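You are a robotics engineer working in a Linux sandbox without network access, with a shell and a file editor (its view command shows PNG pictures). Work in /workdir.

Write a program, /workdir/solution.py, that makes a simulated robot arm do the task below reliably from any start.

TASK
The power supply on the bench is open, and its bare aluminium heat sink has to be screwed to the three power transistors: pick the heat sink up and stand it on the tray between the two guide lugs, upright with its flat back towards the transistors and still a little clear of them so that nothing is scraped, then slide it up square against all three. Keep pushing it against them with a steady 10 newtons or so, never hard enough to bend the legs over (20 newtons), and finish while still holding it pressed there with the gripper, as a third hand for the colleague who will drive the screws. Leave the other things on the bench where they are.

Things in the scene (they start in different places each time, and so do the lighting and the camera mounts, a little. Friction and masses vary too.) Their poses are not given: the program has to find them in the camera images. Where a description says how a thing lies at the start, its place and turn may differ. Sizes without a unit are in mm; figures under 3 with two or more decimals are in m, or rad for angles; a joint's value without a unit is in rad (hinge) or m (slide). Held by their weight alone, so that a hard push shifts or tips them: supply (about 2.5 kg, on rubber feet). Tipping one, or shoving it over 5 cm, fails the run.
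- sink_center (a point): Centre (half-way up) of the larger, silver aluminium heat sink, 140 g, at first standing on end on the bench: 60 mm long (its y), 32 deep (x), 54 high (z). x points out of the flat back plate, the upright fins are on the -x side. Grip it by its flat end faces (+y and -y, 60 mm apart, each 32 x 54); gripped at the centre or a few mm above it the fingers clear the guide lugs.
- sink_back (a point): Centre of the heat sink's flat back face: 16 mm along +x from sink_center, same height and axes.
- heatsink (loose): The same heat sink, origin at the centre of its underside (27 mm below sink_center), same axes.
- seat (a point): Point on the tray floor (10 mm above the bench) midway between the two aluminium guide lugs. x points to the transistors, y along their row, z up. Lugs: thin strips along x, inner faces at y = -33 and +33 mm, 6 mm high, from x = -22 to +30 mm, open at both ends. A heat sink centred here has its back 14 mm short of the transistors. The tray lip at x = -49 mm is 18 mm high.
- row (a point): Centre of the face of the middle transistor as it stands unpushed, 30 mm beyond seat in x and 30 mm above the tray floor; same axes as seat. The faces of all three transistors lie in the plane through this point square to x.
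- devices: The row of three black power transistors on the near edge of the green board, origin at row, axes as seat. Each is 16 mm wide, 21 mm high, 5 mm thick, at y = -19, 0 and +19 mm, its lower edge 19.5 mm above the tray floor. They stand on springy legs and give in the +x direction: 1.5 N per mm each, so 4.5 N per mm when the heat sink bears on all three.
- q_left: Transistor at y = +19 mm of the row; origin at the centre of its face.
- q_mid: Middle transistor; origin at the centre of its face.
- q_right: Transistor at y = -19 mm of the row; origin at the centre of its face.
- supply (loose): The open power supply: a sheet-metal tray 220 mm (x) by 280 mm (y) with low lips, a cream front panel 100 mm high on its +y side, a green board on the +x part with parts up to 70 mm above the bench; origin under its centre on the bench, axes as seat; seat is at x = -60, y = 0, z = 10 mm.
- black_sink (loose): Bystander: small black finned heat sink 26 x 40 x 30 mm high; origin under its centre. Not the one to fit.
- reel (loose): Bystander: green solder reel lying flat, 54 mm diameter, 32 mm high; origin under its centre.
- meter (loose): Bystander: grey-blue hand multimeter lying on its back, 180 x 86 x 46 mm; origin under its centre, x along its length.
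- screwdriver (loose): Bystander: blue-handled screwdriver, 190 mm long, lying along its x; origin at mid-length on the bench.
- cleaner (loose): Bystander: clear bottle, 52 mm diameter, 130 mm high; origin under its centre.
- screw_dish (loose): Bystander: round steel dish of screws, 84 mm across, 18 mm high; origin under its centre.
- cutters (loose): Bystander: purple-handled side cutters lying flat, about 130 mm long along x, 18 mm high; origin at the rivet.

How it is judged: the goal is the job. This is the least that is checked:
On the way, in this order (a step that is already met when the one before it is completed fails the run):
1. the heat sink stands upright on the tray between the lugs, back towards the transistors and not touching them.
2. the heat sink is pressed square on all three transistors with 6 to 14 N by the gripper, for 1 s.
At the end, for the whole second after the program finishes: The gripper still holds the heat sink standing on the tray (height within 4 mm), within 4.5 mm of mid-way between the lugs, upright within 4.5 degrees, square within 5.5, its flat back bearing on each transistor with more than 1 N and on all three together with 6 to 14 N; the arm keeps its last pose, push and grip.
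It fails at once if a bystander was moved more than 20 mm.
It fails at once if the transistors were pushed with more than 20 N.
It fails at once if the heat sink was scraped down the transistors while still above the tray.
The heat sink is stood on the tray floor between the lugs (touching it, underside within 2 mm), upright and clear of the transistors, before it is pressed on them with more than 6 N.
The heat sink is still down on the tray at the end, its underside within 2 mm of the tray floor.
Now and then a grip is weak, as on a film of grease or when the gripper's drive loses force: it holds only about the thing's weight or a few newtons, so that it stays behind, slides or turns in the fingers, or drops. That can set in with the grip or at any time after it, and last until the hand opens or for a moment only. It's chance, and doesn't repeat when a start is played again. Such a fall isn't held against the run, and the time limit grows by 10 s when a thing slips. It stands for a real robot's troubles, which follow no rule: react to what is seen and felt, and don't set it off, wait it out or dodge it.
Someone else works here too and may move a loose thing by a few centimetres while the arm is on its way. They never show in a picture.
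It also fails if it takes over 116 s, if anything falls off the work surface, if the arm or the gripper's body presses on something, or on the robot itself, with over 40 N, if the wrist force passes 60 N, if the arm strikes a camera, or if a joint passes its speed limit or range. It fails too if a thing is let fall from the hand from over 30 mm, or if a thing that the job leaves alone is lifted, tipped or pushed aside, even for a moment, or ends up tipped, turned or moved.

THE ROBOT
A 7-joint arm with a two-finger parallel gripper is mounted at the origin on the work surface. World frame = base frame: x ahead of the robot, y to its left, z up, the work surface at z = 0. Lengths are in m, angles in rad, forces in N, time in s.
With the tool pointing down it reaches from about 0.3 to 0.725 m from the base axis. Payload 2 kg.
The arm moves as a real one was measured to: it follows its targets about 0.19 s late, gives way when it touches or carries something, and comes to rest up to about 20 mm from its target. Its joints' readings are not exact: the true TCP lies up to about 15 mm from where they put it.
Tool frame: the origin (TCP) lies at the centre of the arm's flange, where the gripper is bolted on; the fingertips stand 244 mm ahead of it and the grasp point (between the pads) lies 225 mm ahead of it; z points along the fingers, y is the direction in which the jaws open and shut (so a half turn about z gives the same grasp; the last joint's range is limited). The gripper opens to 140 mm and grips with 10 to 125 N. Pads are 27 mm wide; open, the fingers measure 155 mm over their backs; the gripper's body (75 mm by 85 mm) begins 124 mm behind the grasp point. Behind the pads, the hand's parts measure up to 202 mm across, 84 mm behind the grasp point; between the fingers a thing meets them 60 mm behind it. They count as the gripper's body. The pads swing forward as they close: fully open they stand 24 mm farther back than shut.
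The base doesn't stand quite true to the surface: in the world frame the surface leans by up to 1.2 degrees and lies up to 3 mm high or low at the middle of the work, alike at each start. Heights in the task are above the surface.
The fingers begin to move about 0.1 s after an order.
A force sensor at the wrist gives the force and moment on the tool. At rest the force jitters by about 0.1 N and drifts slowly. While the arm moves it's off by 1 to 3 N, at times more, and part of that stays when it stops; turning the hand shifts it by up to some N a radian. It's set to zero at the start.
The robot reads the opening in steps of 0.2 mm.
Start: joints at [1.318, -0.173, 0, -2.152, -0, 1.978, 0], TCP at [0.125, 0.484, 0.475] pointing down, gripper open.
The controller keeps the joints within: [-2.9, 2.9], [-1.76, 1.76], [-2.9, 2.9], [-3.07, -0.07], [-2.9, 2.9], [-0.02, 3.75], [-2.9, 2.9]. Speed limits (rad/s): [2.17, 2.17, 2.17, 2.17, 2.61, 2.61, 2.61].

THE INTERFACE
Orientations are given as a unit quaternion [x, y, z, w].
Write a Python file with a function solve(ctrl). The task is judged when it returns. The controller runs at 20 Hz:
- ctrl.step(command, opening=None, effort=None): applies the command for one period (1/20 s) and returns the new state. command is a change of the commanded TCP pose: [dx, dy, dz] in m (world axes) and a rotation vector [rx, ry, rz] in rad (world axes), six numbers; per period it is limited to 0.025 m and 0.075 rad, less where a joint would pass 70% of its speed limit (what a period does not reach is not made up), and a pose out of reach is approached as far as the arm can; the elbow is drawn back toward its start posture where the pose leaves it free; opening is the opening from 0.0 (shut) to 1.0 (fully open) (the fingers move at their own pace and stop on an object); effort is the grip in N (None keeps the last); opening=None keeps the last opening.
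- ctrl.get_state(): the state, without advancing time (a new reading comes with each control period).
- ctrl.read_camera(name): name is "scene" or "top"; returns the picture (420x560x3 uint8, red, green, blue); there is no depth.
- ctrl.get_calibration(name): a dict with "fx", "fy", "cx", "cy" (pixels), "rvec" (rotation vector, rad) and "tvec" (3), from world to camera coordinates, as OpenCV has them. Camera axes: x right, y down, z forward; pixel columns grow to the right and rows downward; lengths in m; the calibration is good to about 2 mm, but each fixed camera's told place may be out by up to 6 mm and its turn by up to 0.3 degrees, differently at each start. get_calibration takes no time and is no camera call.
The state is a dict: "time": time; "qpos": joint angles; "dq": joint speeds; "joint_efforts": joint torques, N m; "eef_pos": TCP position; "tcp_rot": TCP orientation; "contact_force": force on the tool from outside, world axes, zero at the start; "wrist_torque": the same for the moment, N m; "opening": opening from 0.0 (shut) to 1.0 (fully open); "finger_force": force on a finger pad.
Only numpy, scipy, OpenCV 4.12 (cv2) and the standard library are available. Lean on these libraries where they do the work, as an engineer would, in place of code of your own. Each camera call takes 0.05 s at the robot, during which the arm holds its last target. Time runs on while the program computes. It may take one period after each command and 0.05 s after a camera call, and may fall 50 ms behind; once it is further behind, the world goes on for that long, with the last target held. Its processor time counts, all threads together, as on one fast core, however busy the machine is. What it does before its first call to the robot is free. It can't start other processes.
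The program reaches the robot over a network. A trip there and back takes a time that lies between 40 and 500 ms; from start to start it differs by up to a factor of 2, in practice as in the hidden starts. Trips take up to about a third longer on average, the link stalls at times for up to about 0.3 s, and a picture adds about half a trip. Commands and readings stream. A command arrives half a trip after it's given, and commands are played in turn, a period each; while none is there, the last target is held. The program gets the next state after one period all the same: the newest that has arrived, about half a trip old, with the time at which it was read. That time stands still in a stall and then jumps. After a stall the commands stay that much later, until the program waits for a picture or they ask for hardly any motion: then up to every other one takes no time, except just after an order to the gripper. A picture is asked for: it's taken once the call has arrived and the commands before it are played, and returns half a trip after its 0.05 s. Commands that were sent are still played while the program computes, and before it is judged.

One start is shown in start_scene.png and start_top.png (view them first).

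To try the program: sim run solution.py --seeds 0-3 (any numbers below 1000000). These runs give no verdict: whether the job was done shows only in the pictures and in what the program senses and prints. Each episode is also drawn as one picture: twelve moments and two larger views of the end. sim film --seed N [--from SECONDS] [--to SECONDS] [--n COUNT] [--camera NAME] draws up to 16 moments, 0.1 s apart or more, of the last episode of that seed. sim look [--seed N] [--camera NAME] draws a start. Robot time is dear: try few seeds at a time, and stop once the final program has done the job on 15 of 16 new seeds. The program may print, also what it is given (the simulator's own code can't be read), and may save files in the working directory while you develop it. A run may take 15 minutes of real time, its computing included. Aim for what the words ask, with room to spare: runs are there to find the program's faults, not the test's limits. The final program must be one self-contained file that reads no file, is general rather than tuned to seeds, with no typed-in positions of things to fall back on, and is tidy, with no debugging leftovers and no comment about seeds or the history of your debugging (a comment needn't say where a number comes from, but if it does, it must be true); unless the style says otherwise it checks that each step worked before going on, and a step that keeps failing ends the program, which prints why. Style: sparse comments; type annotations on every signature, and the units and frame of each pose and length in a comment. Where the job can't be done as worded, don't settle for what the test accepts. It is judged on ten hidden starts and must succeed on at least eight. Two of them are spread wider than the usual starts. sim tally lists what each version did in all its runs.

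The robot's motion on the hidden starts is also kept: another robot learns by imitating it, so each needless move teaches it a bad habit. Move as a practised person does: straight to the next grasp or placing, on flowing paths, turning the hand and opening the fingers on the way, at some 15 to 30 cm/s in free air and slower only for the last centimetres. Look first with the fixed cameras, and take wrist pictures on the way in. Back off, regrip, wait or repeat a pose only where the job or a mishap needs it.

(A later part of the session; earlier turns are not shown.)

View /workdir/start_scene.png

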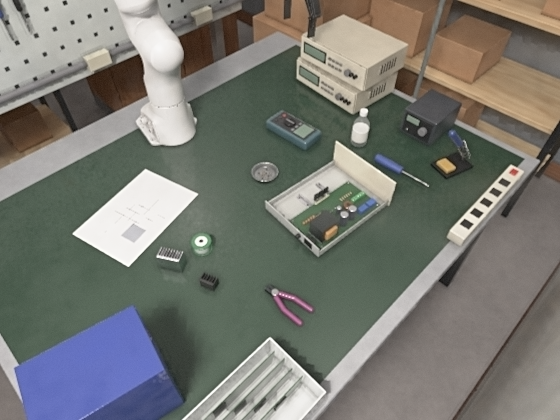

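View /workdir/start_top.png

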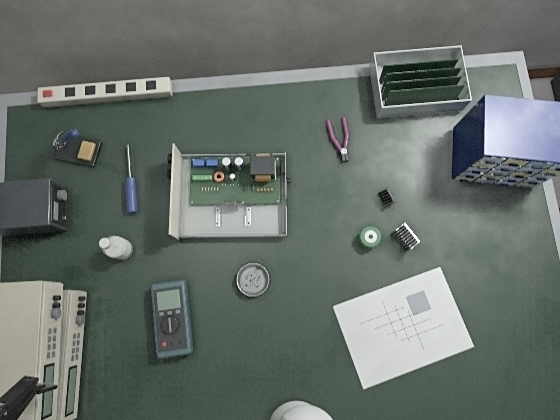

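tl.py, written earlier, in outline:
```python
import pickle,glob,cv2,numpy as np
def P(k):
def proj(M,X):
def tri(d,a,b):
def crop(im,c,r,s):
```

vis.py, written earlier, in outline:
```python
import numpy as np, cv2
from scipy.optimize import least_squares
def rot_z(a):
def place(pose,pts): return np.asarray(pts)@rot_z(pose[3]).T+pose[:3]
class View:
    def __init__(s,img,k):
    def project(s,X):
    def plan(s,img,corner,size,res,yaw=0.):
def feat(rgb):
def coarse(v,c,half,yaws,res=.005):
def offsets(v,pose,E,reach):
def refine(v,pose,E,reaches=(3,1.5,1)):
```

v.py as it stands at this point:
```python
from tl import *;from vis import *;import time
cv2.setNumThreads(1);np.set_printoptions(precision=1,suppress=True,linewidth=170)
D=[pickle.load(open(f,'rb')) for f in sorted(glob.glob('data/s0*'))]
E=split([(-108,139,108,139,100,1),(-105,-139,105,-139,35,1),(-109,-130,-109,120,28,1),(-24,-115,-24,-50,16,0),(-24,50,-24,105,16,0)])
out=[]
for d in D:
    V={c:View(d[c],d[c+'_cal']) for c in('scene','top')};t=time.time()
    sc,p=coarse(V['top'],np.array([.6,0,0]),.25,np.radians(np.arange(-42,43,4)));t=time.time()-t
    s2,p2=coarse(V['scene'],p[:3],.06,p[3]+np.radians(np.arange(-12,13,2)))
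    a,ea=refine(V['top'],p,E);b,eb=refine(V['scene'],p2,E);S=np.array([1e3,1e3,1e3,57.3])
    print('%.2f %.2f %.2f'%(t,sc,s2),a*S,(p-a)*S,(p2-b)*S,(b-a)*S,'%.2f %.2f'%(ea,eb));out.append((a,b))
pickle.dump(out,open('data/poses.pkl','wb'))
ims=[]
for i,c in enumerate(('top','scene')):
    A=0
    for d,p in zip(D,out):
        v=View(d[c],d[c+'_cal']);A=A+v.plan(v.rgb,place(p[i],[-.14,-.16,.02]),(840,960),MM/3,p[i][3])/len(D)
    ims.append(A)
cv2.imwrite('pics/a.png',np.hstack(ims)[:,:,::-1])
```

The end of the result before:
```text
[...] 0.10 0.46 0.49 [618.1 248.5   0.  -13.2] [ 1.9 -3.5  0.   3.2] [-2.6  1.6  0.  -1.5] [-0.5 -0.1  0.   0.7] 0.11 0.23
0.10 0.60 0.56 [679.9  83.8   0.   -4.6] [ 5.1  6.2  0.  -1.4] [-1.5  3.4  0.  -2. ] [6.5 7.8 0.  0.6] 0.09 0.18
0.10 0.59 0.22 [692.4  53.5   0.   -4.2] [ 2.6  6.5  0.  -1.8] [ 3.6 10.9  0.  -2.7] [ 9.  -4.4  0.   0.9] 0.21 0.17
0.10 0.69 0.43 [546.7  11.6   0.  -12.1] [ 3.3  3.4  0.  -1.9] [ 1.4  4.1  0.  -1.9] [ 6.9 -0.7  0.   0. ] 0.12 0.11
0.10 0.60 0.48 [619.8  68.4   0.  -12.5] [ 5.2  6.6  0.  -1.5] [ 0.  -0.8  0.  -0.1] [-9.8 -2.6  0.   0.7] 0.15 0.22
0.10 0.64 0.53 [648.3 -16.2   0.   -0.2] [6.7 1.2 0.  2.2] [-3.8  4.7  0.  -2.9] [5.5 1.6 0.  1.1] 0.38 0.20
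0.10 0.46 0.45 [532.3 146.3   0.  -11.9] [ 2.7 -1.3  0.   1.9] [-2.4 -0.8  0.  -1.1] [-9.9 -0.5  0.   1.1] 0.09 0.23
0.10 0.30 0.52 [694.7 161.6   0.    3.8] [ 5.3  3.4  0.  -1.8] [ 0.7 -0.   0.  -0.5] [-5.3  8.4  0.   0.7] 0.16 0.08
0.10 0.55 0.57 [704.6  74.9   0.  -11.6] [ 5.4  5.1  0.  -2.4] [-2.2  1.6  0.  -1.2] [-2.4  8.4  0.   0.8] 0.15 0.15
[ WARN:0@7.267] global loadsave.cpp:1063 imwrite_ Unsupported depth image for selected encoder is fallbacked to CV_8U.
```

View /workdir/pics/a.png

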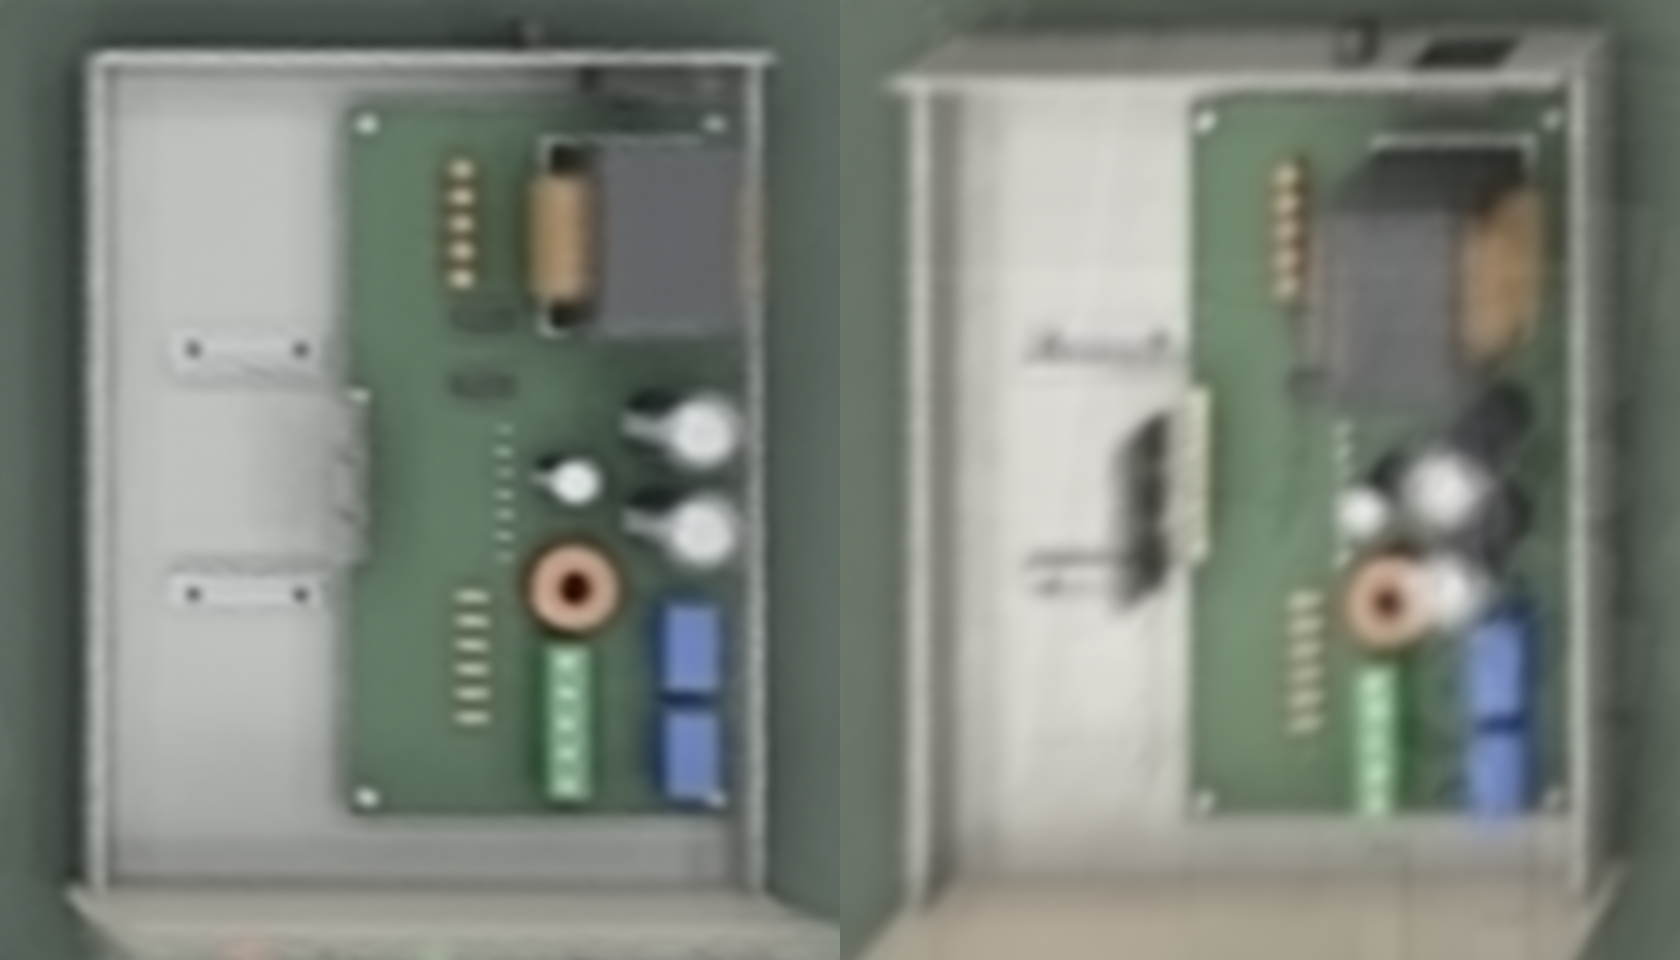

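```bash
cd /workdir; cat > ba.py <<'E'
from tl import *;import vis;from vis import *
from scipy.spatial.transform import Rotation as Ro
np.set_printoptions(precision=2,suppress=True,linewidth=170)
D=[pickle.load(open(f,'rb')) for f in sorted(glob.glob('data/s0*'))];PO=pickle.load(open('data/poses.pkl','rb'))
names='panel rear near far boardx boardy+ boardy- tr_y- tr_y+ tr_x- tr_x+ term blue_x- blue_x+ blue_y- blue_y+ orange'.split()
rows=np.array([(-105,139,105,139,100,1),(-100,-139,100,-139,36,1),(-109,-130,-109,110,28,1),(109,-130,109,110,28,1),(-24,-118,-24,-45,18,0),(-15,111,30,111,18,0),(-15,-122,30,-122,18,0),
 (50,-113,84,-113,58,0),(50,-49,70,-49,58,0),(45,-108,45,-54,58,0),(90,-108,90,-54,58,0),(46,58,46,98,30,1),(77,45,77,98,34,0),(93,45,93,98,34,0),(80,41,90,41,34,0),(80,102,90,102,34,0),(14,-104,14,-66,22,1)],float)
G=np.zeros(3)
def pl(pose,pts):
    L=Ro.from_rotvec([G[1],-G[0],0]).as_matrix()
    return np.asarray(pts)@(L@rot_z(pose[3])).T+[pose[0],pose[1],G[2]+G[0]*(pose[0]-.55)+G[1]*pose[1]]
vis.place=pl
V=[(View(d[c],d[c+'_cal'])) for d in D for c in('top','scene')]
Q=np.array([p for pp in PO for p in pp]);Q[11]=Q[10];Q[19]=Q[18]
for k in(11,19): Q[k]=refine(V[k],Q[k],split(rows[:5]),(6,4,3,2,1))[0]
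for it,reach in enumerate((2,1.5,1,1,1)):
    E=np.vstack([split([r]) for r in rows]);idx=np.concatenate([[i]*len(split([r])) for i,r in enumerate(rows)])
    nrm=np.where((rows[:,0]==rows[:,2])[:,None],[1,0,0],[0,1,0])
    O=[offsets(v,q,E,reach) for v,q in zip(V,Q)];n=len(rows);r0=rows.copy()
    def f(x,raw=False):
        G[:]=x[:3];d=x[3:3+n];z=x[3+n:3+2*n];q=x[3+2*n:].reshape(-1,3);R=[]
        dX=(nrm*d[:,None]+np.outer(z,[0,0,1]))[idx]
        for v,o,p in zip(V,O,q): R.append(((v.project(pl([p[0],p[1],0,p[2]],o[0]+dX))-o[2])*o[1]).sum(1)*(1 if raw else np.clip(o[3]/25,0,1)))
        if raw: return np.array(R)
        dq=q[0::2]-q[1::2]
        return np.r_[np.concatenate(R),(dq/[.03,.03,.02]).ravel(),d*20,z*10,(d[0]+d[1]+(r0[0,1]+r0[1,1])*MM)*300,(d[2]+d[3]+(r0[2,0]+r0[3,0])*MM)*300,(z[0]+(r0[0,4]-100)*MM)*300]
    o=least_squares(f,np.r_[G,np.zeros(2*n),Q[:,[0,1,3]].ravel()],loss='cauchy',f_scale=.3,x_scale=1e-3,max_nfev=15)
    R=f(o.x,True);x=o.x;Q[:,[0,1,3]]=x[3+2*n:].reshape(-1,3)
    rows[:,[0,2]]+=(nrm[:,0]*x[3:3+n])[:,None]*1e3;rows[:,[1,3]]+=(nrm[:,1]*x[3:3+n])[:,None]*1e3;rows[:,4]+=x[3+n:3+2*n]*1e3
    print(np.degrees(G[:2]),G[2]*1e3)
W=np.array([o[3] for o in O])
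for i,nm in enumerate(names):
    a=R[0::2][:,idx==i];b=R[1::2][:,idx==i];m=lambda a:1.48*np.median(abs(a-np.median(a)))
    print('%8s'%nm,rows[i],'top %.2f %.2f w%.0f scene %.2f %.2f w%.0f'%(np.median(a),m(a),np.median(W[0::2][:,idx==i]),np.median(b),m(b),np.median(W[1::2][:,idx==i])))
dq=(Q[0::2]-Q[1::2])*[1e3,1e3,1,57.3];print(dq.mean(0),dq.std(0))
pickle.dump((Q,G,rows),open('data/ba.pkl','wb'))
ims=[]
for i in(0,1):
    A=0;gx,gy=np.meshgrid(np.arange(840)/3-140,np.arange(960)/3-160)
    for v,q in zip(V[i::2],Q[i::2]): A=A+cv2.remap(v.rgb,v.project(pl(q,np.dstack([gx,gy,0*gx+13])*MM)).astype(np.float32),None,cv2.INTER_CUBIC)/24
    for y in(-33,33): cv2.line(A,(0,(y+160)*3),(120,(y+160)*3),(255,0,0))
    for x in(-82,-30): cv2.line(A,((x+140)*3,250),((x+140)*3,310),(255,0,0))
    ims.append(A)
cv2.imwrite('pics/a.png',np.hstack(ims)[:,:,::-1].clip(0,255).astype(np.uint8))
E
time python3 ba.py
```

View /workdir/pics/a.png

```text
[-0.18  0.61] 0.7124719534279634
[0.13 1.03] -2.1180390574154604
[0.13 1.03] -2.1113465619779452
[0.15 1.04] -2.0301461608757174
[0.16 1.04] -2.106487235391277
   panel [-105.    140.52  105.    140.52  100.      1.  ] top 0.01 0.15 w95 scene -0.00 0.17 w81
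    rear [-100.   -140.52  100.   -140.52   41.45    1.  ] top -0.01 0.18 w86 scene 0.00 0.19 w51
    near [-109.04 -130.   -109.04  110.     28.59    1.  ] top 0.00 0.16 w36 scene -0.00 0.16 w56
     far [ 109.04 -130.    109.04  110.     28.54    1.  ] top -0.00 0.16 w45 scene -0.00 0.16 w61
  boardx [ -23.6  -118.    -23.6   -45.     20.84    0.  ] top 0.01 0.30 w52 scene -0.00 0.14 w103
 boardy+ [-15.   111.94  30.   111.94  18.75   0.  ] top -0.01 0.20 w55 scene 0.01 0.16 w60
 boardy- [ -15.   -124.74   30.   -124.74   16.86    0.  ] top 0.02 0.20 w49 scene -0.10 0.64 w107
   tr_y- [  50.  -112.    84.  -112.    69.6    0. ] top 0.01 0.48 w41 scene -0.01 0.18 w52
   tr_y+ [ 50.   -51.02  70.   -51.02  71.49   0.  ] top 0.01 0.20 w58 scene -0.09 0.28 w26
   tr_x- [  41.82 -108.     41.82  -54.     70.26    0.  ] top 0.00 0.31 w52 scene 0.07 0.25 w45
   tr_x+ [  93.22 -108.     93.22  -54.     66.01    0.  ] top -0.12 0.60 w42 scene 0.02 0.21 w74
    term [42.86 58.   42.86 98.   30.63  1.  ] top -0.01 0.18 w23 scene -0.03 0.32 w35
 blue_x- [76.37 45.   76.37 98.   35.87  0.  ] top -0.01 0.08 w63 scene 0.00 0.11 w49
 blue_x+ [92.95 45.   92.95 98.   35.81  0.  ] top -0.00 0.17 w53 scene 0.01 0.12 w78
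 blue_y- [80.   39.09 90.   39.09 36.48  0.  ] top 0.01 0.20 w90 scene 0.01 0.10 w96
 blue_y+ [ 80.   102.69  90.   102.69  35.12   0.  ] top 0.01 0.19 w89 scene 0.01 0.18 w47
  orange [  12.04 -104.     12.04  -66.     27.97    1.  ] top -0.00 0.03 w35 scene -0.00 0.11 w37
[ 0.34 -0.27  0.    0.05] [6.07 4.83 0.   0.16]

real	0m15.787s
user	0m29.636s
sys	0m0.683s
```

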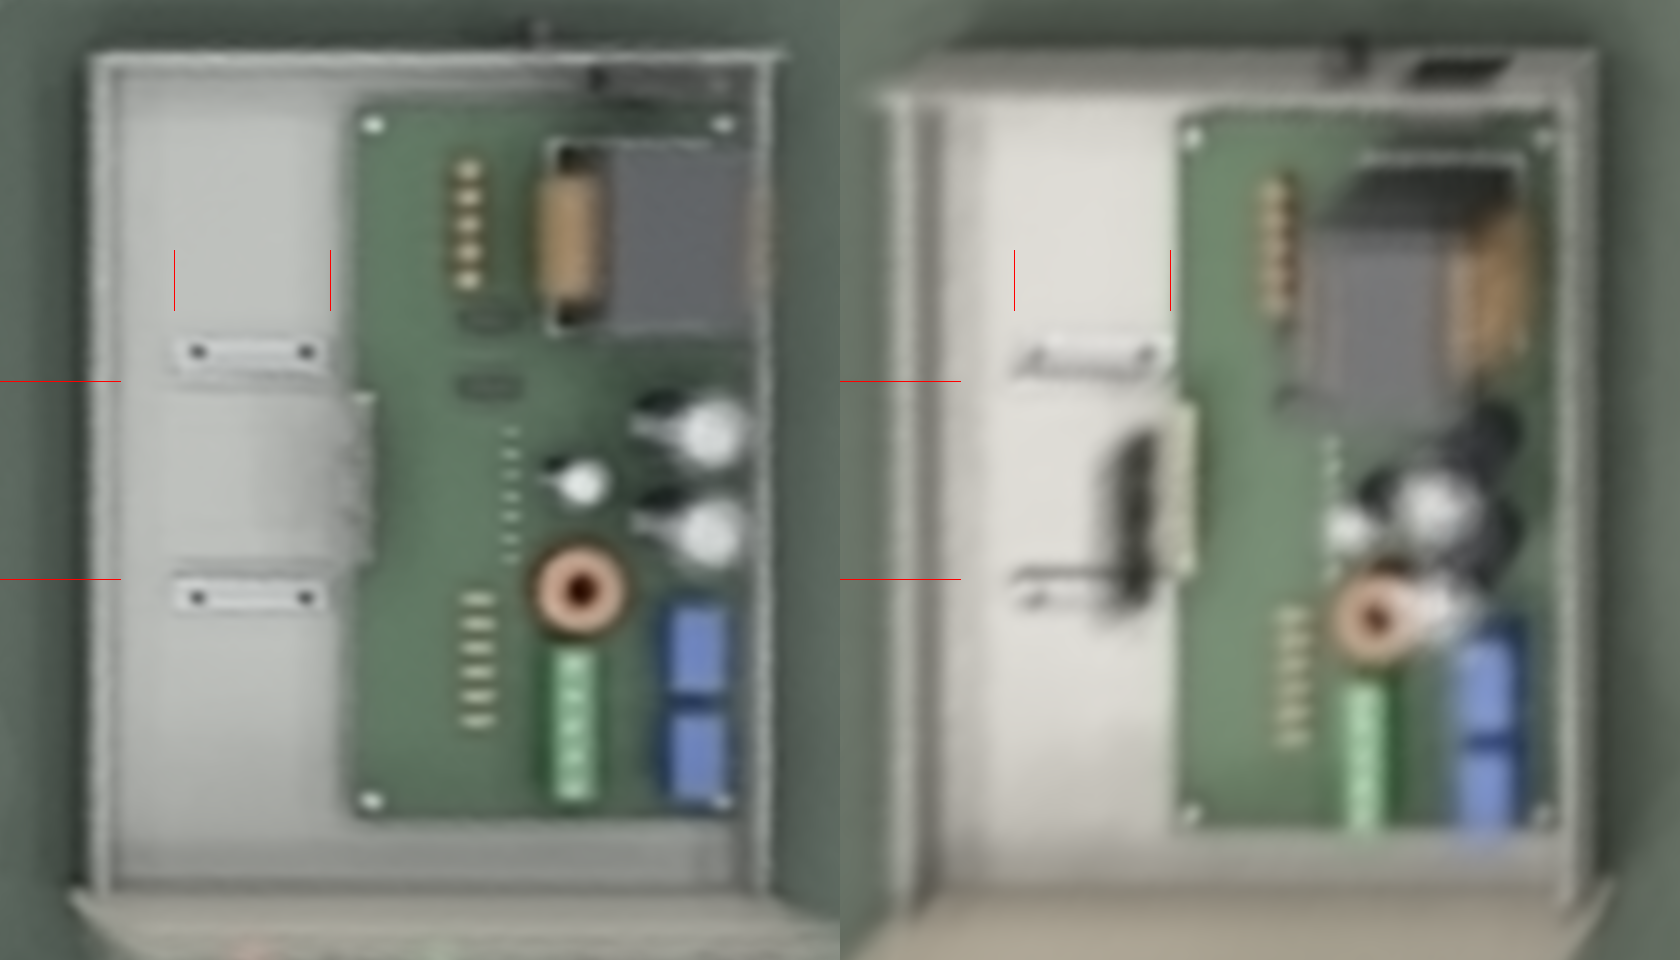

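```bash
cd /workdir; cat > vis2.py <<'E'
import vis;from vis import *
from scipy.spatial.transform import Rotation as Ro
from scipy.optimize import minimize
LEAN=Ro.from_rotvec(np.radians([1.04,-.15,0])).as_matrix();ORG=np.array([0,0,-.0021-.55*np.radians(.15)])
def BV(img,k):
    v=View(img,k);v.P=v.P@np.vstack([np.c_[LEAN,ORG],[0,0,0,1]]);v.eye=LEAN.T@(v.eye-ORG);return v
def sink_T(x,y,blur):
    from scipy.special import ndtr
    box=lambda u,a,b:ndtr((u-a)/blur)-ndtr((u-b)/blur)
    fins=sum(box(y,c-.9,c+.9) for c in np.linspace(-29.1,29.1,9))
    return box(x,10,16)*box(y,-30,30)+box(x,-16,10)*(fins*.9+.1*box(y,-30,30))
def csearch(v,c,half,yaws,res=.002,z=.054):
    m=19;n=int(2*half/res)+2*m+1;corner=np.r_[np.asarray(c[:2])-n//2*res,z]
    g=np.log(v.plan(v.grey,corner,(n,n),res).clip(0)+40);F=cv2.GaussianBlur(g,(0,0),.6)-cv2.GaussianBlur(g,(0,0),3)
    gx,gy=np.meshgrid(*[np.arange(-m,m+1)*res/MM]*2);S=[]
    en=np.sqrt(cv2.blur(F*F,(29,29))[m:-m,m:-m]+.03**2)
    for a in yaws:
        x=gx*np.cos(a)+gy*np.sin(a);y=-gx*np.sin(a)+gy*np.cos(a);T=sink_T(x,y,1.8).astype(np.float32);T-=cv2.GaussianBlur(T,(0,0),3);T/=np.linalg.norm(T)*29
        S.append(cv2.matchTemplate(F,T,cv2.TM_CCORR)/en)
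    S=np.array(S);k,j,i=np.unravel_index(S.argmax(),S.shape)
    return S,S.max(),np.array([corner[0]+(i+m)*res,corner[1]+(j+m)*res,z-.054,yaws[k]])
GX,GY=np.meshgrid(np.arange(-20,21.),np.arange(-34,35.));PT=np.dstack([GX,GY,0*GX+54])*MM
TT=sink_T(GX,GY,1.1);TT=TT-cv2.GaussianBlur(TT,(0,0),4);TT/=np.linalg.norm(TT)
def sc(v,p):
    g=cv2.remap(v.grey,v.project(place(p,PT)).astype(np.float32),None,cv2.INTER_CUBIC);g=g-cv2.GaussianBlur(g,(0,0),4);return (g*TT).sum()/np.linalg.norm(g)
def fine(v,p):
    U=np.array([[MM,0,0,0],[0,MM,0,0],[0,0,0,.03]])
    o=minimize(lambda x:-sc(v,p+x@U),np.zeros(3),method='Nelder-Mead',options=dict(initial_simplex=np.vstack([np.zeros(3),np.eye(3)]),xatol=.05,fatol=1e-3));return -o.fun,p+o.x@U
E
cat > v.py <<'E'
from tl import *;from vis2 import *;import time
cv2.setNumThreads(1);np.set_printoptions(precision=1,suppress=True,linewidth=170)
D=[pickle.load(open(f,'rb')) for f in sorted(glob.glob('data/s0*'))];S=np.array([1e3,1e3,1e3,57.3]);out=[];tiles=[];A=[[],[]]
for i,d in enumerate(D):
    V=[BV(d[c],d[c+'_cal']) for c in('top','scene')];t=time.time()
    _,s1,p=csearch(V[0],[.52,-.32],.18,np.radians(np.arange(0,360,8)));t=time.time()-t
    _,s2,q=csearch(V[1],p,.04,np.radians(np.arange(0,360,8)))
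    f1,p=fine(V[0],p);f2,q=fine(V[1],q);out.append((p,q))
    print(i,'%.2f | %.2f %.2f %.2f %.2f'%(t,s1,s2,f1,f2),p*S,(q-p)*S)
    T=[v.plan(v.rgb,place(r,[-.03,-.045,.054]),(150,225),.0004,r[3]) for v,r in zip(V,(p,q))];tiles.append(np.vstack(T))
    if abs(q-p)[3]<.1: A[0].append(T[0]);A[1].append(T[1])
pickle.dump(out,open('data/sinks.pkl','wb'))
cv2.imwrite('pics/a.png',np.vstack([np.hstack(tiles[:12]),np.hstack(tiles[12:])])[:,:,::-1].clip(0,255).astype(np.uint8))
cv2.imwrite('pics/b.png',cv2.resize(np.hstack([np.mean(a,0) for a in A]),None,fx=4,fy=4)[:,:,::-1].clip(0,255).astype(np.uint8))
E
python3 v.py
```

View /workdir/pics/a.png

View /workdir/pics/b.png

```text
0 0.06 | 0.90 0.92 0.82 0.81 [ 555.4 -167.7    0.   287.8] [-13.    2.7   0.   -0.6]
1 0.06 | 0.92 0.81 0.85 0.73 [ 479.9 -241.2    0.     1.3] [ 6.8 -8.5  0.  -0.9]
2 0.05 | 0.78 0.87 0.85 0.87 [ 622.8 -312.7    0.   331.3] [-9.1  5.6  0.   0.4]
3 0.05 | 0.88 0.87 0.90 0.80 [ 456.3 -417.7    0.   203.8] [ 0.   6.1  0.  -0.2]
4 0.05 | 0.85 0.58 0.88 0.54 [ 375.7 -333.     0.   223.9] [30.5 38.3  0.  32.6]
5 0.05 | 0.81 0.87 0.86 0.80 [ 516.5 -187.3    0.   330.9] [ 0.1 -2.1  0.   0.5]
6 0.06 | 0.85 0.86 0.90 0.71 [ 517.  -230.4    0.   326.9] [ 1.6  2.6  0.  -0.3]
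7 0.05 | 0.88 0.67 0.92 0.57 [ 376.6 -403.6    0.    22.7] [ 18.9  16.3   0.  179.8]
8 0.10 | 0.87 0.89 0.80 0.79 [ 534.1 -283.7    0.    77.6] [6.7 0.3 0.  0.9]
9 0.09 | 0.78 0.83 0.84 0.82 [ 529.2 -167.8    0.   339.8] [-11.    2.7   0.    1.2]
10 0.09 | 0.79 0.82 0.82 0.79 [ 561.5 -276.9    0.    52.3] [3.2 6.  0.  0.1]
11 0.09 | 0.87 0.70 0.86 0.73 [ 529.3 -455.7    0.   157.2] [ 1.1 -2.7  0.  -0.4]
12 0.07 | 0.94 0.88 0.83 0.78 [ 471.4 -158.2    0.    65.8] [ 6.4 -4.8  0.  -0.4]
13 0.05 | 0.95 0.64 0.92 0.57 [ 382.3 -302.1    0.   211. ] [ -26.8  -12.6    0.  -180.1]
14 0.05 | 0.75 0.64 0.77 0.62 [ 613.4 -324.6    0.    70.8] [-2.3  0.3  0.  -0. ]
15 0.05 | 0.72 0.76 0.72 0.82 [ 538.3 -371.9    0.    75.5] [-1.2 -0.7  0.  -0.2]
16 0.06 | 0.88 0.65 0.85 0.58 [ 384.2 -378.     0.   193.7] [-26.  -27.4   0.   90.5]
17 0.05 | 0.82 0.92 0.84 0.86 [ 424.4 -360.3    0.    27.4] [ 9.4 -5.7  0.  -0.4]
18 0.05 | 0.85 0.74 0.80 0.75 [ 546.  -346.5    0.   269.4] [ 4.1 -0.7  0.  -0.6]
19 0.05 | 0.88 0.90 0.89 0.88 [ 460.8 -249.1    0.     6.1] [-10.9  -3.3   0.   -0.1]
20 0.05 | 0.87 0.98 0.79 0.82 [ 487.8 -304.6    0.    81.6] [ 0.7  3.1  0.  -0.1]
21 0.05 | 0.81 0.91 0.86 0.83 [ 555.8 -395.2    0.   298. ] [-8.  -2.8  0.   0.4]
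22 0.05 | 0.91 0.82 0.82 0.83 [ 494.  -235.9    0.    99.8] [-4.   7.2  0.   0. ]
23 0.05 | 0.95 0.75 0.86 0.68 [ 460.2 -337.8    0.    65. ] [-1.9  9.   0.  -0.6]
```

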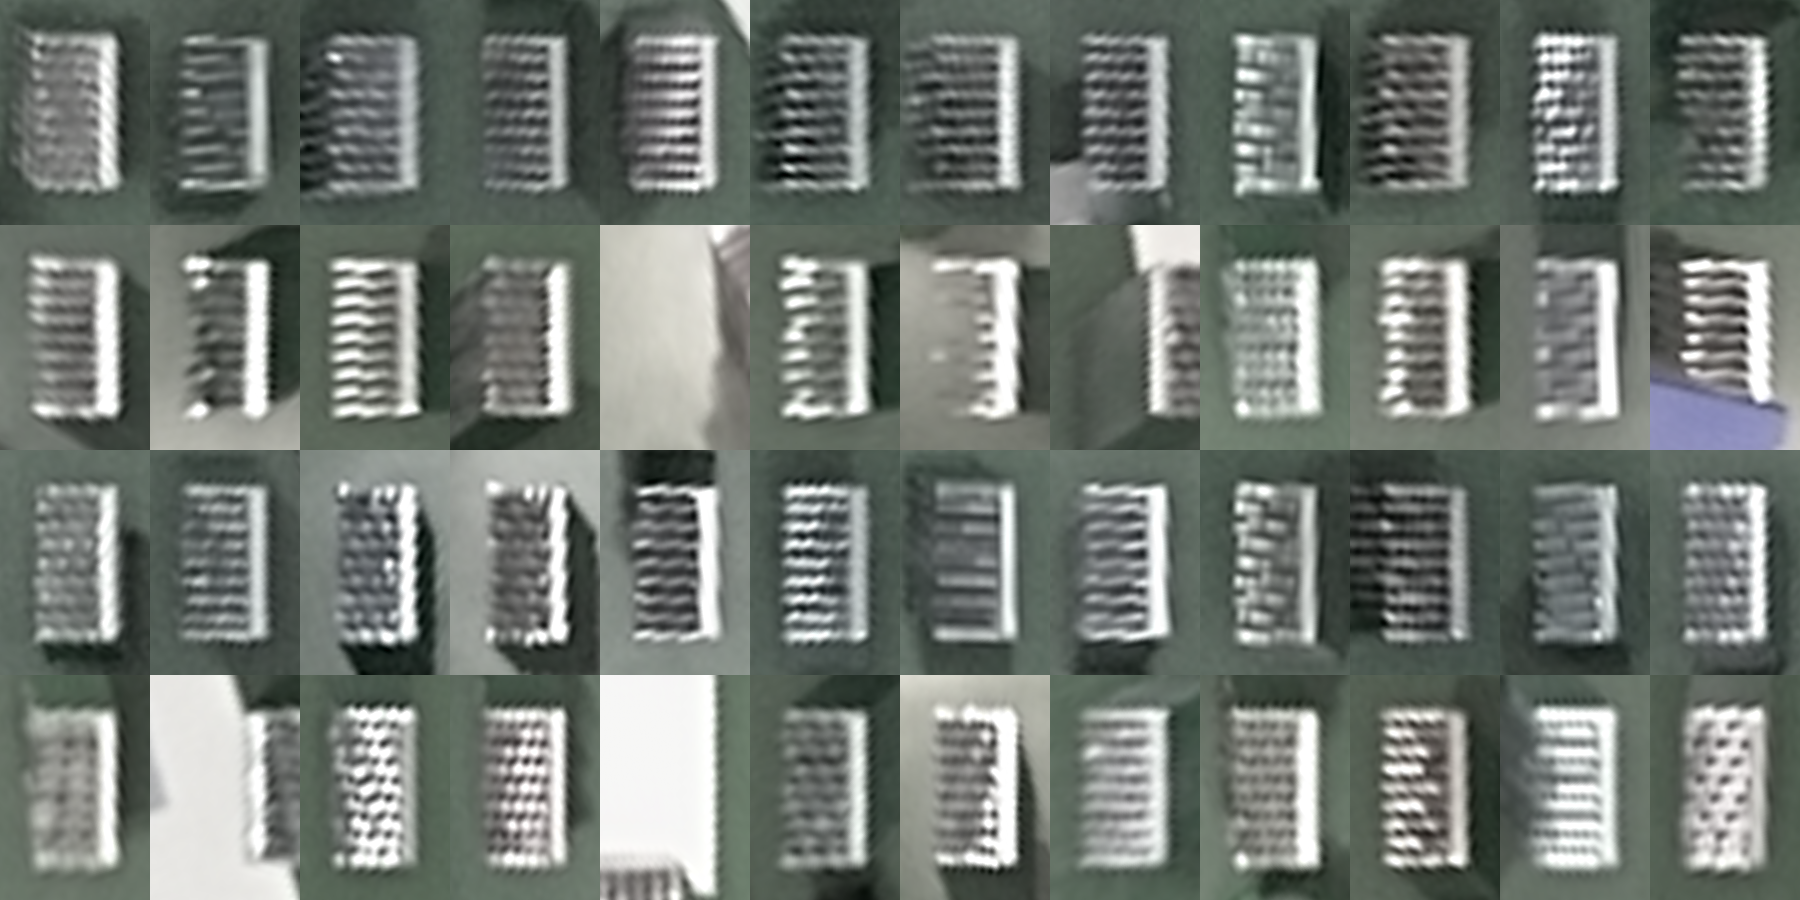

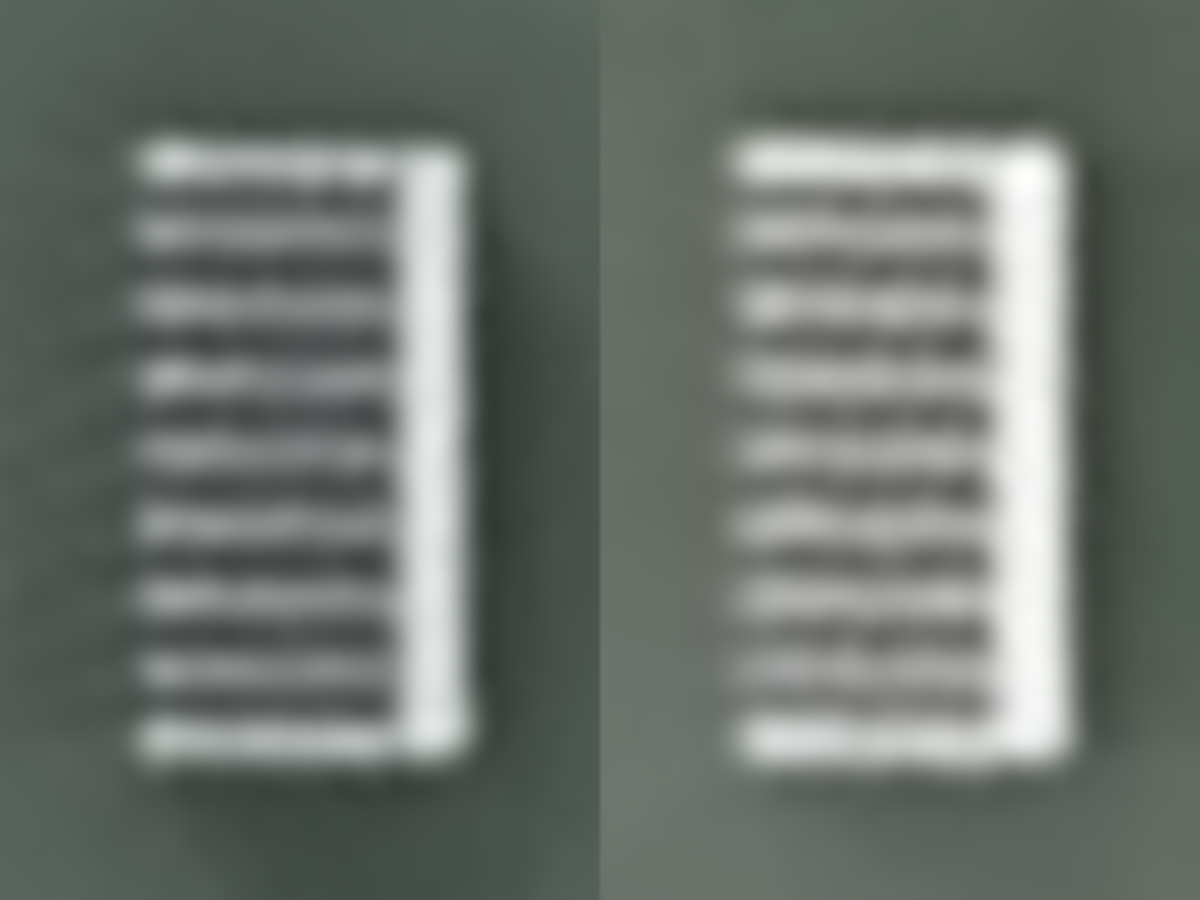

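```bash
cd /workdir; cat > v.py <<'E'
from tl import *;from vis2 import *;import time
from scipy.special import ndtr
from scipy.optimize import minimize
cv2.setNumThreads(1);np.set_printoptions(precision=2,suppress=True,linewidth=170)
D=[pickle.load(open(f,'rb')) for f in sorted(glob.glob('data/s0*'))];S=np.array([1e3,1e3,1e3,57.3])
SK=pickle.load(open('data/sinks.pkl','rb'));Q=pickle.load(open('data/ba.pkl','rb'))[0]
res=1.5;m=25
def maps(v,c,half,yaws):
    n=int(2*half/res)+2*m+1;corner=np.r_[np.asarray(c[:2])-n//2*res*MM,.054]
    rgb=v.plan(v.rgb,corner,(n,n),res*MM).clip(0,255);g=np.log(rgb.mean(2)+40)
    th=cv2.morphologyEx(g,cv2.MORPH_TOPHAT,cv2.getStructuringElement(cv2.MORPH_ELLIPSE,(9,9)));th=th-cv2.GaussianBlur(th,(0,0),4)
    bp=g-cv2.GaussianBlur(g,(0,0),4);hp=g-cv2.GaussianBlur(g,(0,0),1.5);g=g-g.mean()
    col=(rgb.max(2)-rgb.min(2))/(rgb.mean(2)+20)
    gx,gy=np.meshgrid(*[np.arange(-m,m+1)*res]*2);out=[]
    cc=lambda a,t:cv2.matchTemplate(a,t.astype(np.float32),cv2.TM_CCORR)
    for a in yaws:
        x=gx*np.cos(a)+gy*np.sin(a);y=-gx*np.sin(a)+gy*np.cos(a);T=sink_T(x,y,1.2)
        W=1.*((abs(x)<15)&(abs(y)<29));W/=W.sum();Wo=1.*((abs(x)<21)&(abs(y)<35));Wo/=Wo.sum();Wf=1.*((x>-15)&(x<8)&(abs(y)<29));Wf/=Wf.sum()
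        def ncc(I,T,W,eps):
            T=T-(T*W).sum();T=T/np.sqrt((T*T*W).sum());return cc(I,T*W)/np.sqrt(np.maximum(cc(I*I,W)-cc(I,W)**2,0)+eps**2)
        Tb=T-cv2.GaussianBlur(T,(0,0),4)
        out.append([ncc(g,T,W,.05),ncc(th,Tb,Wo,.08),ncc(bp,Tb,Wo,.05),ncc(hp,np.cos(y*2*np.pi/7.275),Wf,.04),np.log(cc(hp*hp,Wf)+.02**2)/4,cc(col,W),cc(g,W)])
    return np.array(out).transpose(1,0,2,3),corner[:2]+m*res*MM
Y=np.radians(np.arange(0,360,6));data=[]
for i,d in enumerate(D):
  for k,c in enumerate(('top','scene')):
    v=BV(d[c],d[c+'_cal']);p=SK[i][k].copy()
    if k and i in(4,7,13,16): p=SK[i][0]+np.r_[(Q[2*i+1]-Q[2*i])[:2],0,0]
    M,o=maps(v,p,60,Y);n=M.shape[-1];xx,yy=np.meshgrid(o[0]+np.arange(n)*res*MM,o[1]+np.arange(n)*res*MM)
    dist=np.hypot(xx-p[0],yy-p[1])[None]*1e3;da=abs((Y-p[3]+np.pi)%(2*np.pi)-np.pi)[:,None,None]*57.3
    bad=k and i in(4,7,13,16)
    data.append((i,c,M,(dist<(7 if bad else 2.5))&(da<5),(dist>10)|(da>14)))
def ev(w,show=False):
    r=[]
    for i,c,M,pos,neg in data:
        s=np.tensordot(np.float32(w),M,1);r.append((s[pos].max(),s[neg].max()))
    r=np.array(r);mg=r[:,0]-r[:,1];o=np.argsort(mg)[:6]
    print(w,'minpos %.2f'%r[:,0].min(),[(data[j][0],data[j][1][0],round(float(mg[j]),2)) for j in o])
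for w in np.eye(7)[:4]:ev(w)
for w in([.5,.5,0,0,0,0,0],[.4,.3,0,.3,0,0,0],[.3,.4,0,.3,0,0,0],[.4,.3,0,.3,.2,0,0],[.4,.3,0,.3,.2,-.5,0],[.4,0,.3,.3,.2,0,0],[.6,0,0,.4,.2,0,0],[.4,.4,0,.2,.2,0,0],[.3,.4,0,.3,.3,-1,0]):ev(w)
E
time python3 v.py
```

```text
[1. 0. 0. 0. 0. 0. 0.] minpos 0.34 [(23, 's', -0.45), (14, 's', -0.4), (22, 's', -0.18), (20, 't', -0.17), (21, 's', -0.15), (10, 't', -0.14)]
[0. 1. 0. 0. 0. 0. 0.] minpos 0.17 [(4, 's', -0.14), (16, 's', -0.06), (13, 's', 0.05), (23, 's', 0.07), (7, 's', 0.09), (12, 's', 0.09)]
[0. 0. 1. 0. 0. 0. 0.] minpos 0.40 [(4, 's', -0.05), (16, 's', -0.04), (13, 's', 0.01), (7, 's', 0.03), (11, 's', 0.08), (15, 't', 0.12)]
[0. 0. 0. 1. 0. 0. 0.] minpos 0.29 [(3, 's', -0.06), (12, 's', -0.06), (11, 's', -0.04), (6, 's', -0.04), (8, 's', -0.03), (4, 's', -0.03)]
[0.5, 0.5, 0, 0, 0, 0, 0] minpos 0.39 [(23, 's', -0.13), (14, 's', -0.07), (20, 't', -0.02), (8, 't', 0.0), (21, 's', 0.01), (16, 's', 0.01)]
[0.4, 0.3, 0, 0.3, 0, 0, 0] minpos 0.37 [(4, 's', 0.01), (23, 's', 0.04), (11, 's', 0.05), (16, 's', 0.06), (13, 's', 0.07), (14, 's', 0.08)]
[0.3, 0.4, 0, 0.3, 0, 0, 0] minpos 0.32 [(4, 's', 0.02), (11, 's', 0.05), (16, 's', 0.07), (13, 's', 0.08), (23, 's', 0.08), (14, 's', 0.09)]
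[0.4, 0.3, 0, 0.3, 0.2, 0, 0] minpos 0.10 [(4, 's', 0.01), (11, 's', 0.04), (16, 's', 0.07), (13, 's', 0.07), (6, 's', 0.08), (23, 's', 0.08)]
[0.4, 0.3, 0, 0.3, 0.2, -0.5, 0] minpos 0.08 [(4, 's', 0.01), (11, 's', 0.04), (16, 's', 0.07), (13, 's', 0.07), (23, 's', 0.09), (6, 's', 0.1)]
[0.4, 0, 0.3, 0.3, 0.2, 0, 0] minpos 0.18 [(4, 's', 0.02), (11, 's', 0.04), (16, 's', 0.05), (13, 's', 0.09), (6, 's', 0.09), (7, 's', 0.1)]
[0.6, 0, 0, 0.4, 0.2, 0, 0] minpos 0.22 [(4, 's', -0.02), (11, 's', 0.03), (23, 's', 0.04), (14, 's', 0.04), (6, 's', 0.04), (13, 's', 0.07)]
[0.4, 0.4, 0, 0.2, 0.2, 0, 0] minpos 0.09 [(4, 's', 0.02), (11, 's', 0.06), (16, 's', 0.07), (6, 's', 0.07), (13, 's', 0.07), (12, 's', 0.08)]
[0.3, 0.4, 0, 0.3, 0.3, -1, 0] minpos -0.12 [(4, 's', 0.01), (11, 's', 0.03), (13, 's', 0.07), (16, 's', 0.08), (23, 's', 0.09), (6, 's', 0.11)]

real	0m30.431s
user	0m36.897s
sys	0m0.839s
```

```bash
cd /workdir; cat > t2.py <<'E'
import numpy as np, cv2, pickle
from scipy.spatial.transform import Rotation as Ro
def solve(ctrl):
    s=ctrl.get_state(); L=[];I=[]
    cur=np.r_[s['eef_pos'],1.318]
    def step(d,**k):
        s=ctrl.step([d[0],d[1],d[2],0,0,d[3]],**k); cur[:]+=d; L.append((cur.copy(),s)); return s
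    def go(t,T,**k):
        a=cur.copy();n=int(T*20)
        for i in range(1,n+1):
            u=i/n; u=u*u*(3-2*u); step(a+(np.array(t)-a)*u-cur,**k)
    def wait(T,**k):
        for i in range(int(T*20)): s=step(np.zeros(4),**k)
    def pic(tag):
        d={'tag':tag};c='scene';d[c]=ctrl.read_camera(c); d[c+'_cal']=ctrl.get_calibration(c)
        d['state']=s=ctrl.get_state(); I.append(d)
        print(tag,round(s['time'],2),cur.round(3),(s['eef_pos']-cur[:3]).round(4),Ro.from_quat(s['tcp_rot']).as_euler('xyz',True).round(1),s['qpos'].round(3))
    go([.45,.1,.45,.4],1.8,opening=90/140);go([.48,-.25,.34,0],1.8)
    for a in(0,.45,.9,1.35,1.8,2.25):
        go([.48,-.25,.34,a],.7);wait(.4);pic('o')
    for a in(2.5,2.75):
        go([.48,-.25,.34,a],.7);wait(.8);pic('o')
    wait(1);pic('o');go([.48,-.25,.29,2.75],1);wait(.6);pic('o')
    go([.48,-.25,.38,0],3,opening=60/140);wait(.6);pic('c')
    go([.55,0,.35,0],1.5);wait(.5);pic('c')
    pickle.dump((L,I),open('/workdir/data/t2.pkl','wb'))
E
sim run t2.py --seeds 21
cat > v.py <<'E'
from tl import *
from scipy.spatial.transform import Rotation as Ro
L,I=pickle.load(open('data/t2.pkl','rb'))
rows=[]
for d in I[:8]+I[10:]:
    s=d['state'];R=Ro.from_quat(s['tcp_rot']);g=s['eef_pos']+R.apply([0,0,.18]);M=P(d['scene_cal']);c=np.round(proj(M,g))
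    im=crop(d['scene'],c,45,4);im=(255*(im/255)**.7).astype(np.uint8);w=s['opening']*.07
    for y in(-w,w):
        for x in(-.0135,.0135): cv2.circle(im,np.round((proj(M,s['eef_pos']+R.apply([x,y,.236]))-c+45.5)*4).astype(int).tolist(),2,(255,0,0),-1)
    rows.append(im)
cv2.imwrite('pics/a.png',np.vstack([np.hstack(rows[:5]),np.hstack(rows[5:])])[:,:,::-1])
print(max(abs(s['qpos'][6]) for c,s in L))
E
python3 v.py
```

View /workdir/pics/a.png

```text
seed 21: ran (31.43 s)
  peaks (forces smoothed over 0.04 s; joint_speed as a share of its limit): {'wrist_N': 2.01, 'joint_speed': 0.68}
  printed:
    o 5.28 [ 0.48 -0.25  0.34  0.  ] [-0.0042  0.0034 -0.0027] [-179.6    0.6   -0.5] [-0.123  0.09  -0.358 -2.219  0.044  2.29  -0.502]
    o 7.01 [ 0.48 -0.25  0.34  0.45] [-0.0031  0.0041 -0.0036] [-178.9   -0.    24.4] [-0.248  0.09  -0.231 -2.217  0.043  2.29  -0.933]
    o 8.92 [ 0.48 -0.25  0.34  0.9 ] [-0.003   0.004  -0.0041] [-179.    -0.5   50.2] [-0.334  0.09  -0.145 -2.217  0.033  2.29  -1.376]
    o 10.92 [ 0.48 -0.25  0.34  1.35] [-0.003   0.0039 -0.0044] [-179.3   -0.8   76. ] [-0.389  0.09  -0.089 -2.217  0.026  2.29  -1.821]
    o 12.62 [ 0.48 -0.25  0.34  1.8 ] [-0.0029  0.004  -0.0045] [-179.7   -1.1  101.8] [-0.424  0.09  -0.053 -2.217  0.021  2.29  -2.267]
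    o 14.47 [ 0.48 -0.25  0.34  2.25] [-0.003   0.0039 -0.0045] [179.9  -1.1 127.6] [-0.449  0.09  -0.028 -2.217  0.016  2.29  -2.715]
    o 16.68 [ 0.48 -0.25  0.34  2.5 ] [-0.0029  0.004  -0.0021] [179.8  -0.7 139.2] [-0.885  0.093  0.413 -2.217 -0.041  2.29  -2.876]
    o 18.89 [ 0.48 -0.25  0.34  2.75] [-0.0023  0.0047 -0.0076] [-1.798e+02 -1.000e-01  1.505e+02] [-1.651  0.253  1.202 -2.216 -0.318  2.282 -2.876]
    o 20.62 [ 0.48 -0.25  0.34  2.75] [-0.0023  0.0047 -0.0076] [-1.798e+02 -1.000e-01  1.505e+02] [-1.651  0.253  1.202 -2.216 -0.318  2.282 -2.876]
    o 22.89 [ 0.48 -0.25  0.29  2.75] [-0.0034 -0.0011 -0.0007] [179.8  -1.6 152.7] [-1.558  0.376  1.092 -2.218 -0.455  2.315 -2.832]
    c 27.19 [ 0.48 -0.25  0.38  0.  ] [ 0.0003 -0.0023 -0.0124] [179.8  -0.7  -4.3] [-0.773  0.056  0.292 -2.178 -0.019  2.244 -0.395]
    c 29.93 [0.55 0.   0.35 0.  ] [-0.0065 -0.0014 -0.0038] [-179.3    0.4   -5. ] [-0.29   0.094  0.29  -2.188 -0.017  2.271  0.097]
seed 21 drawn, picture: /workdir/pics/film_26_21.png
1 run
2.8763323279480675
```

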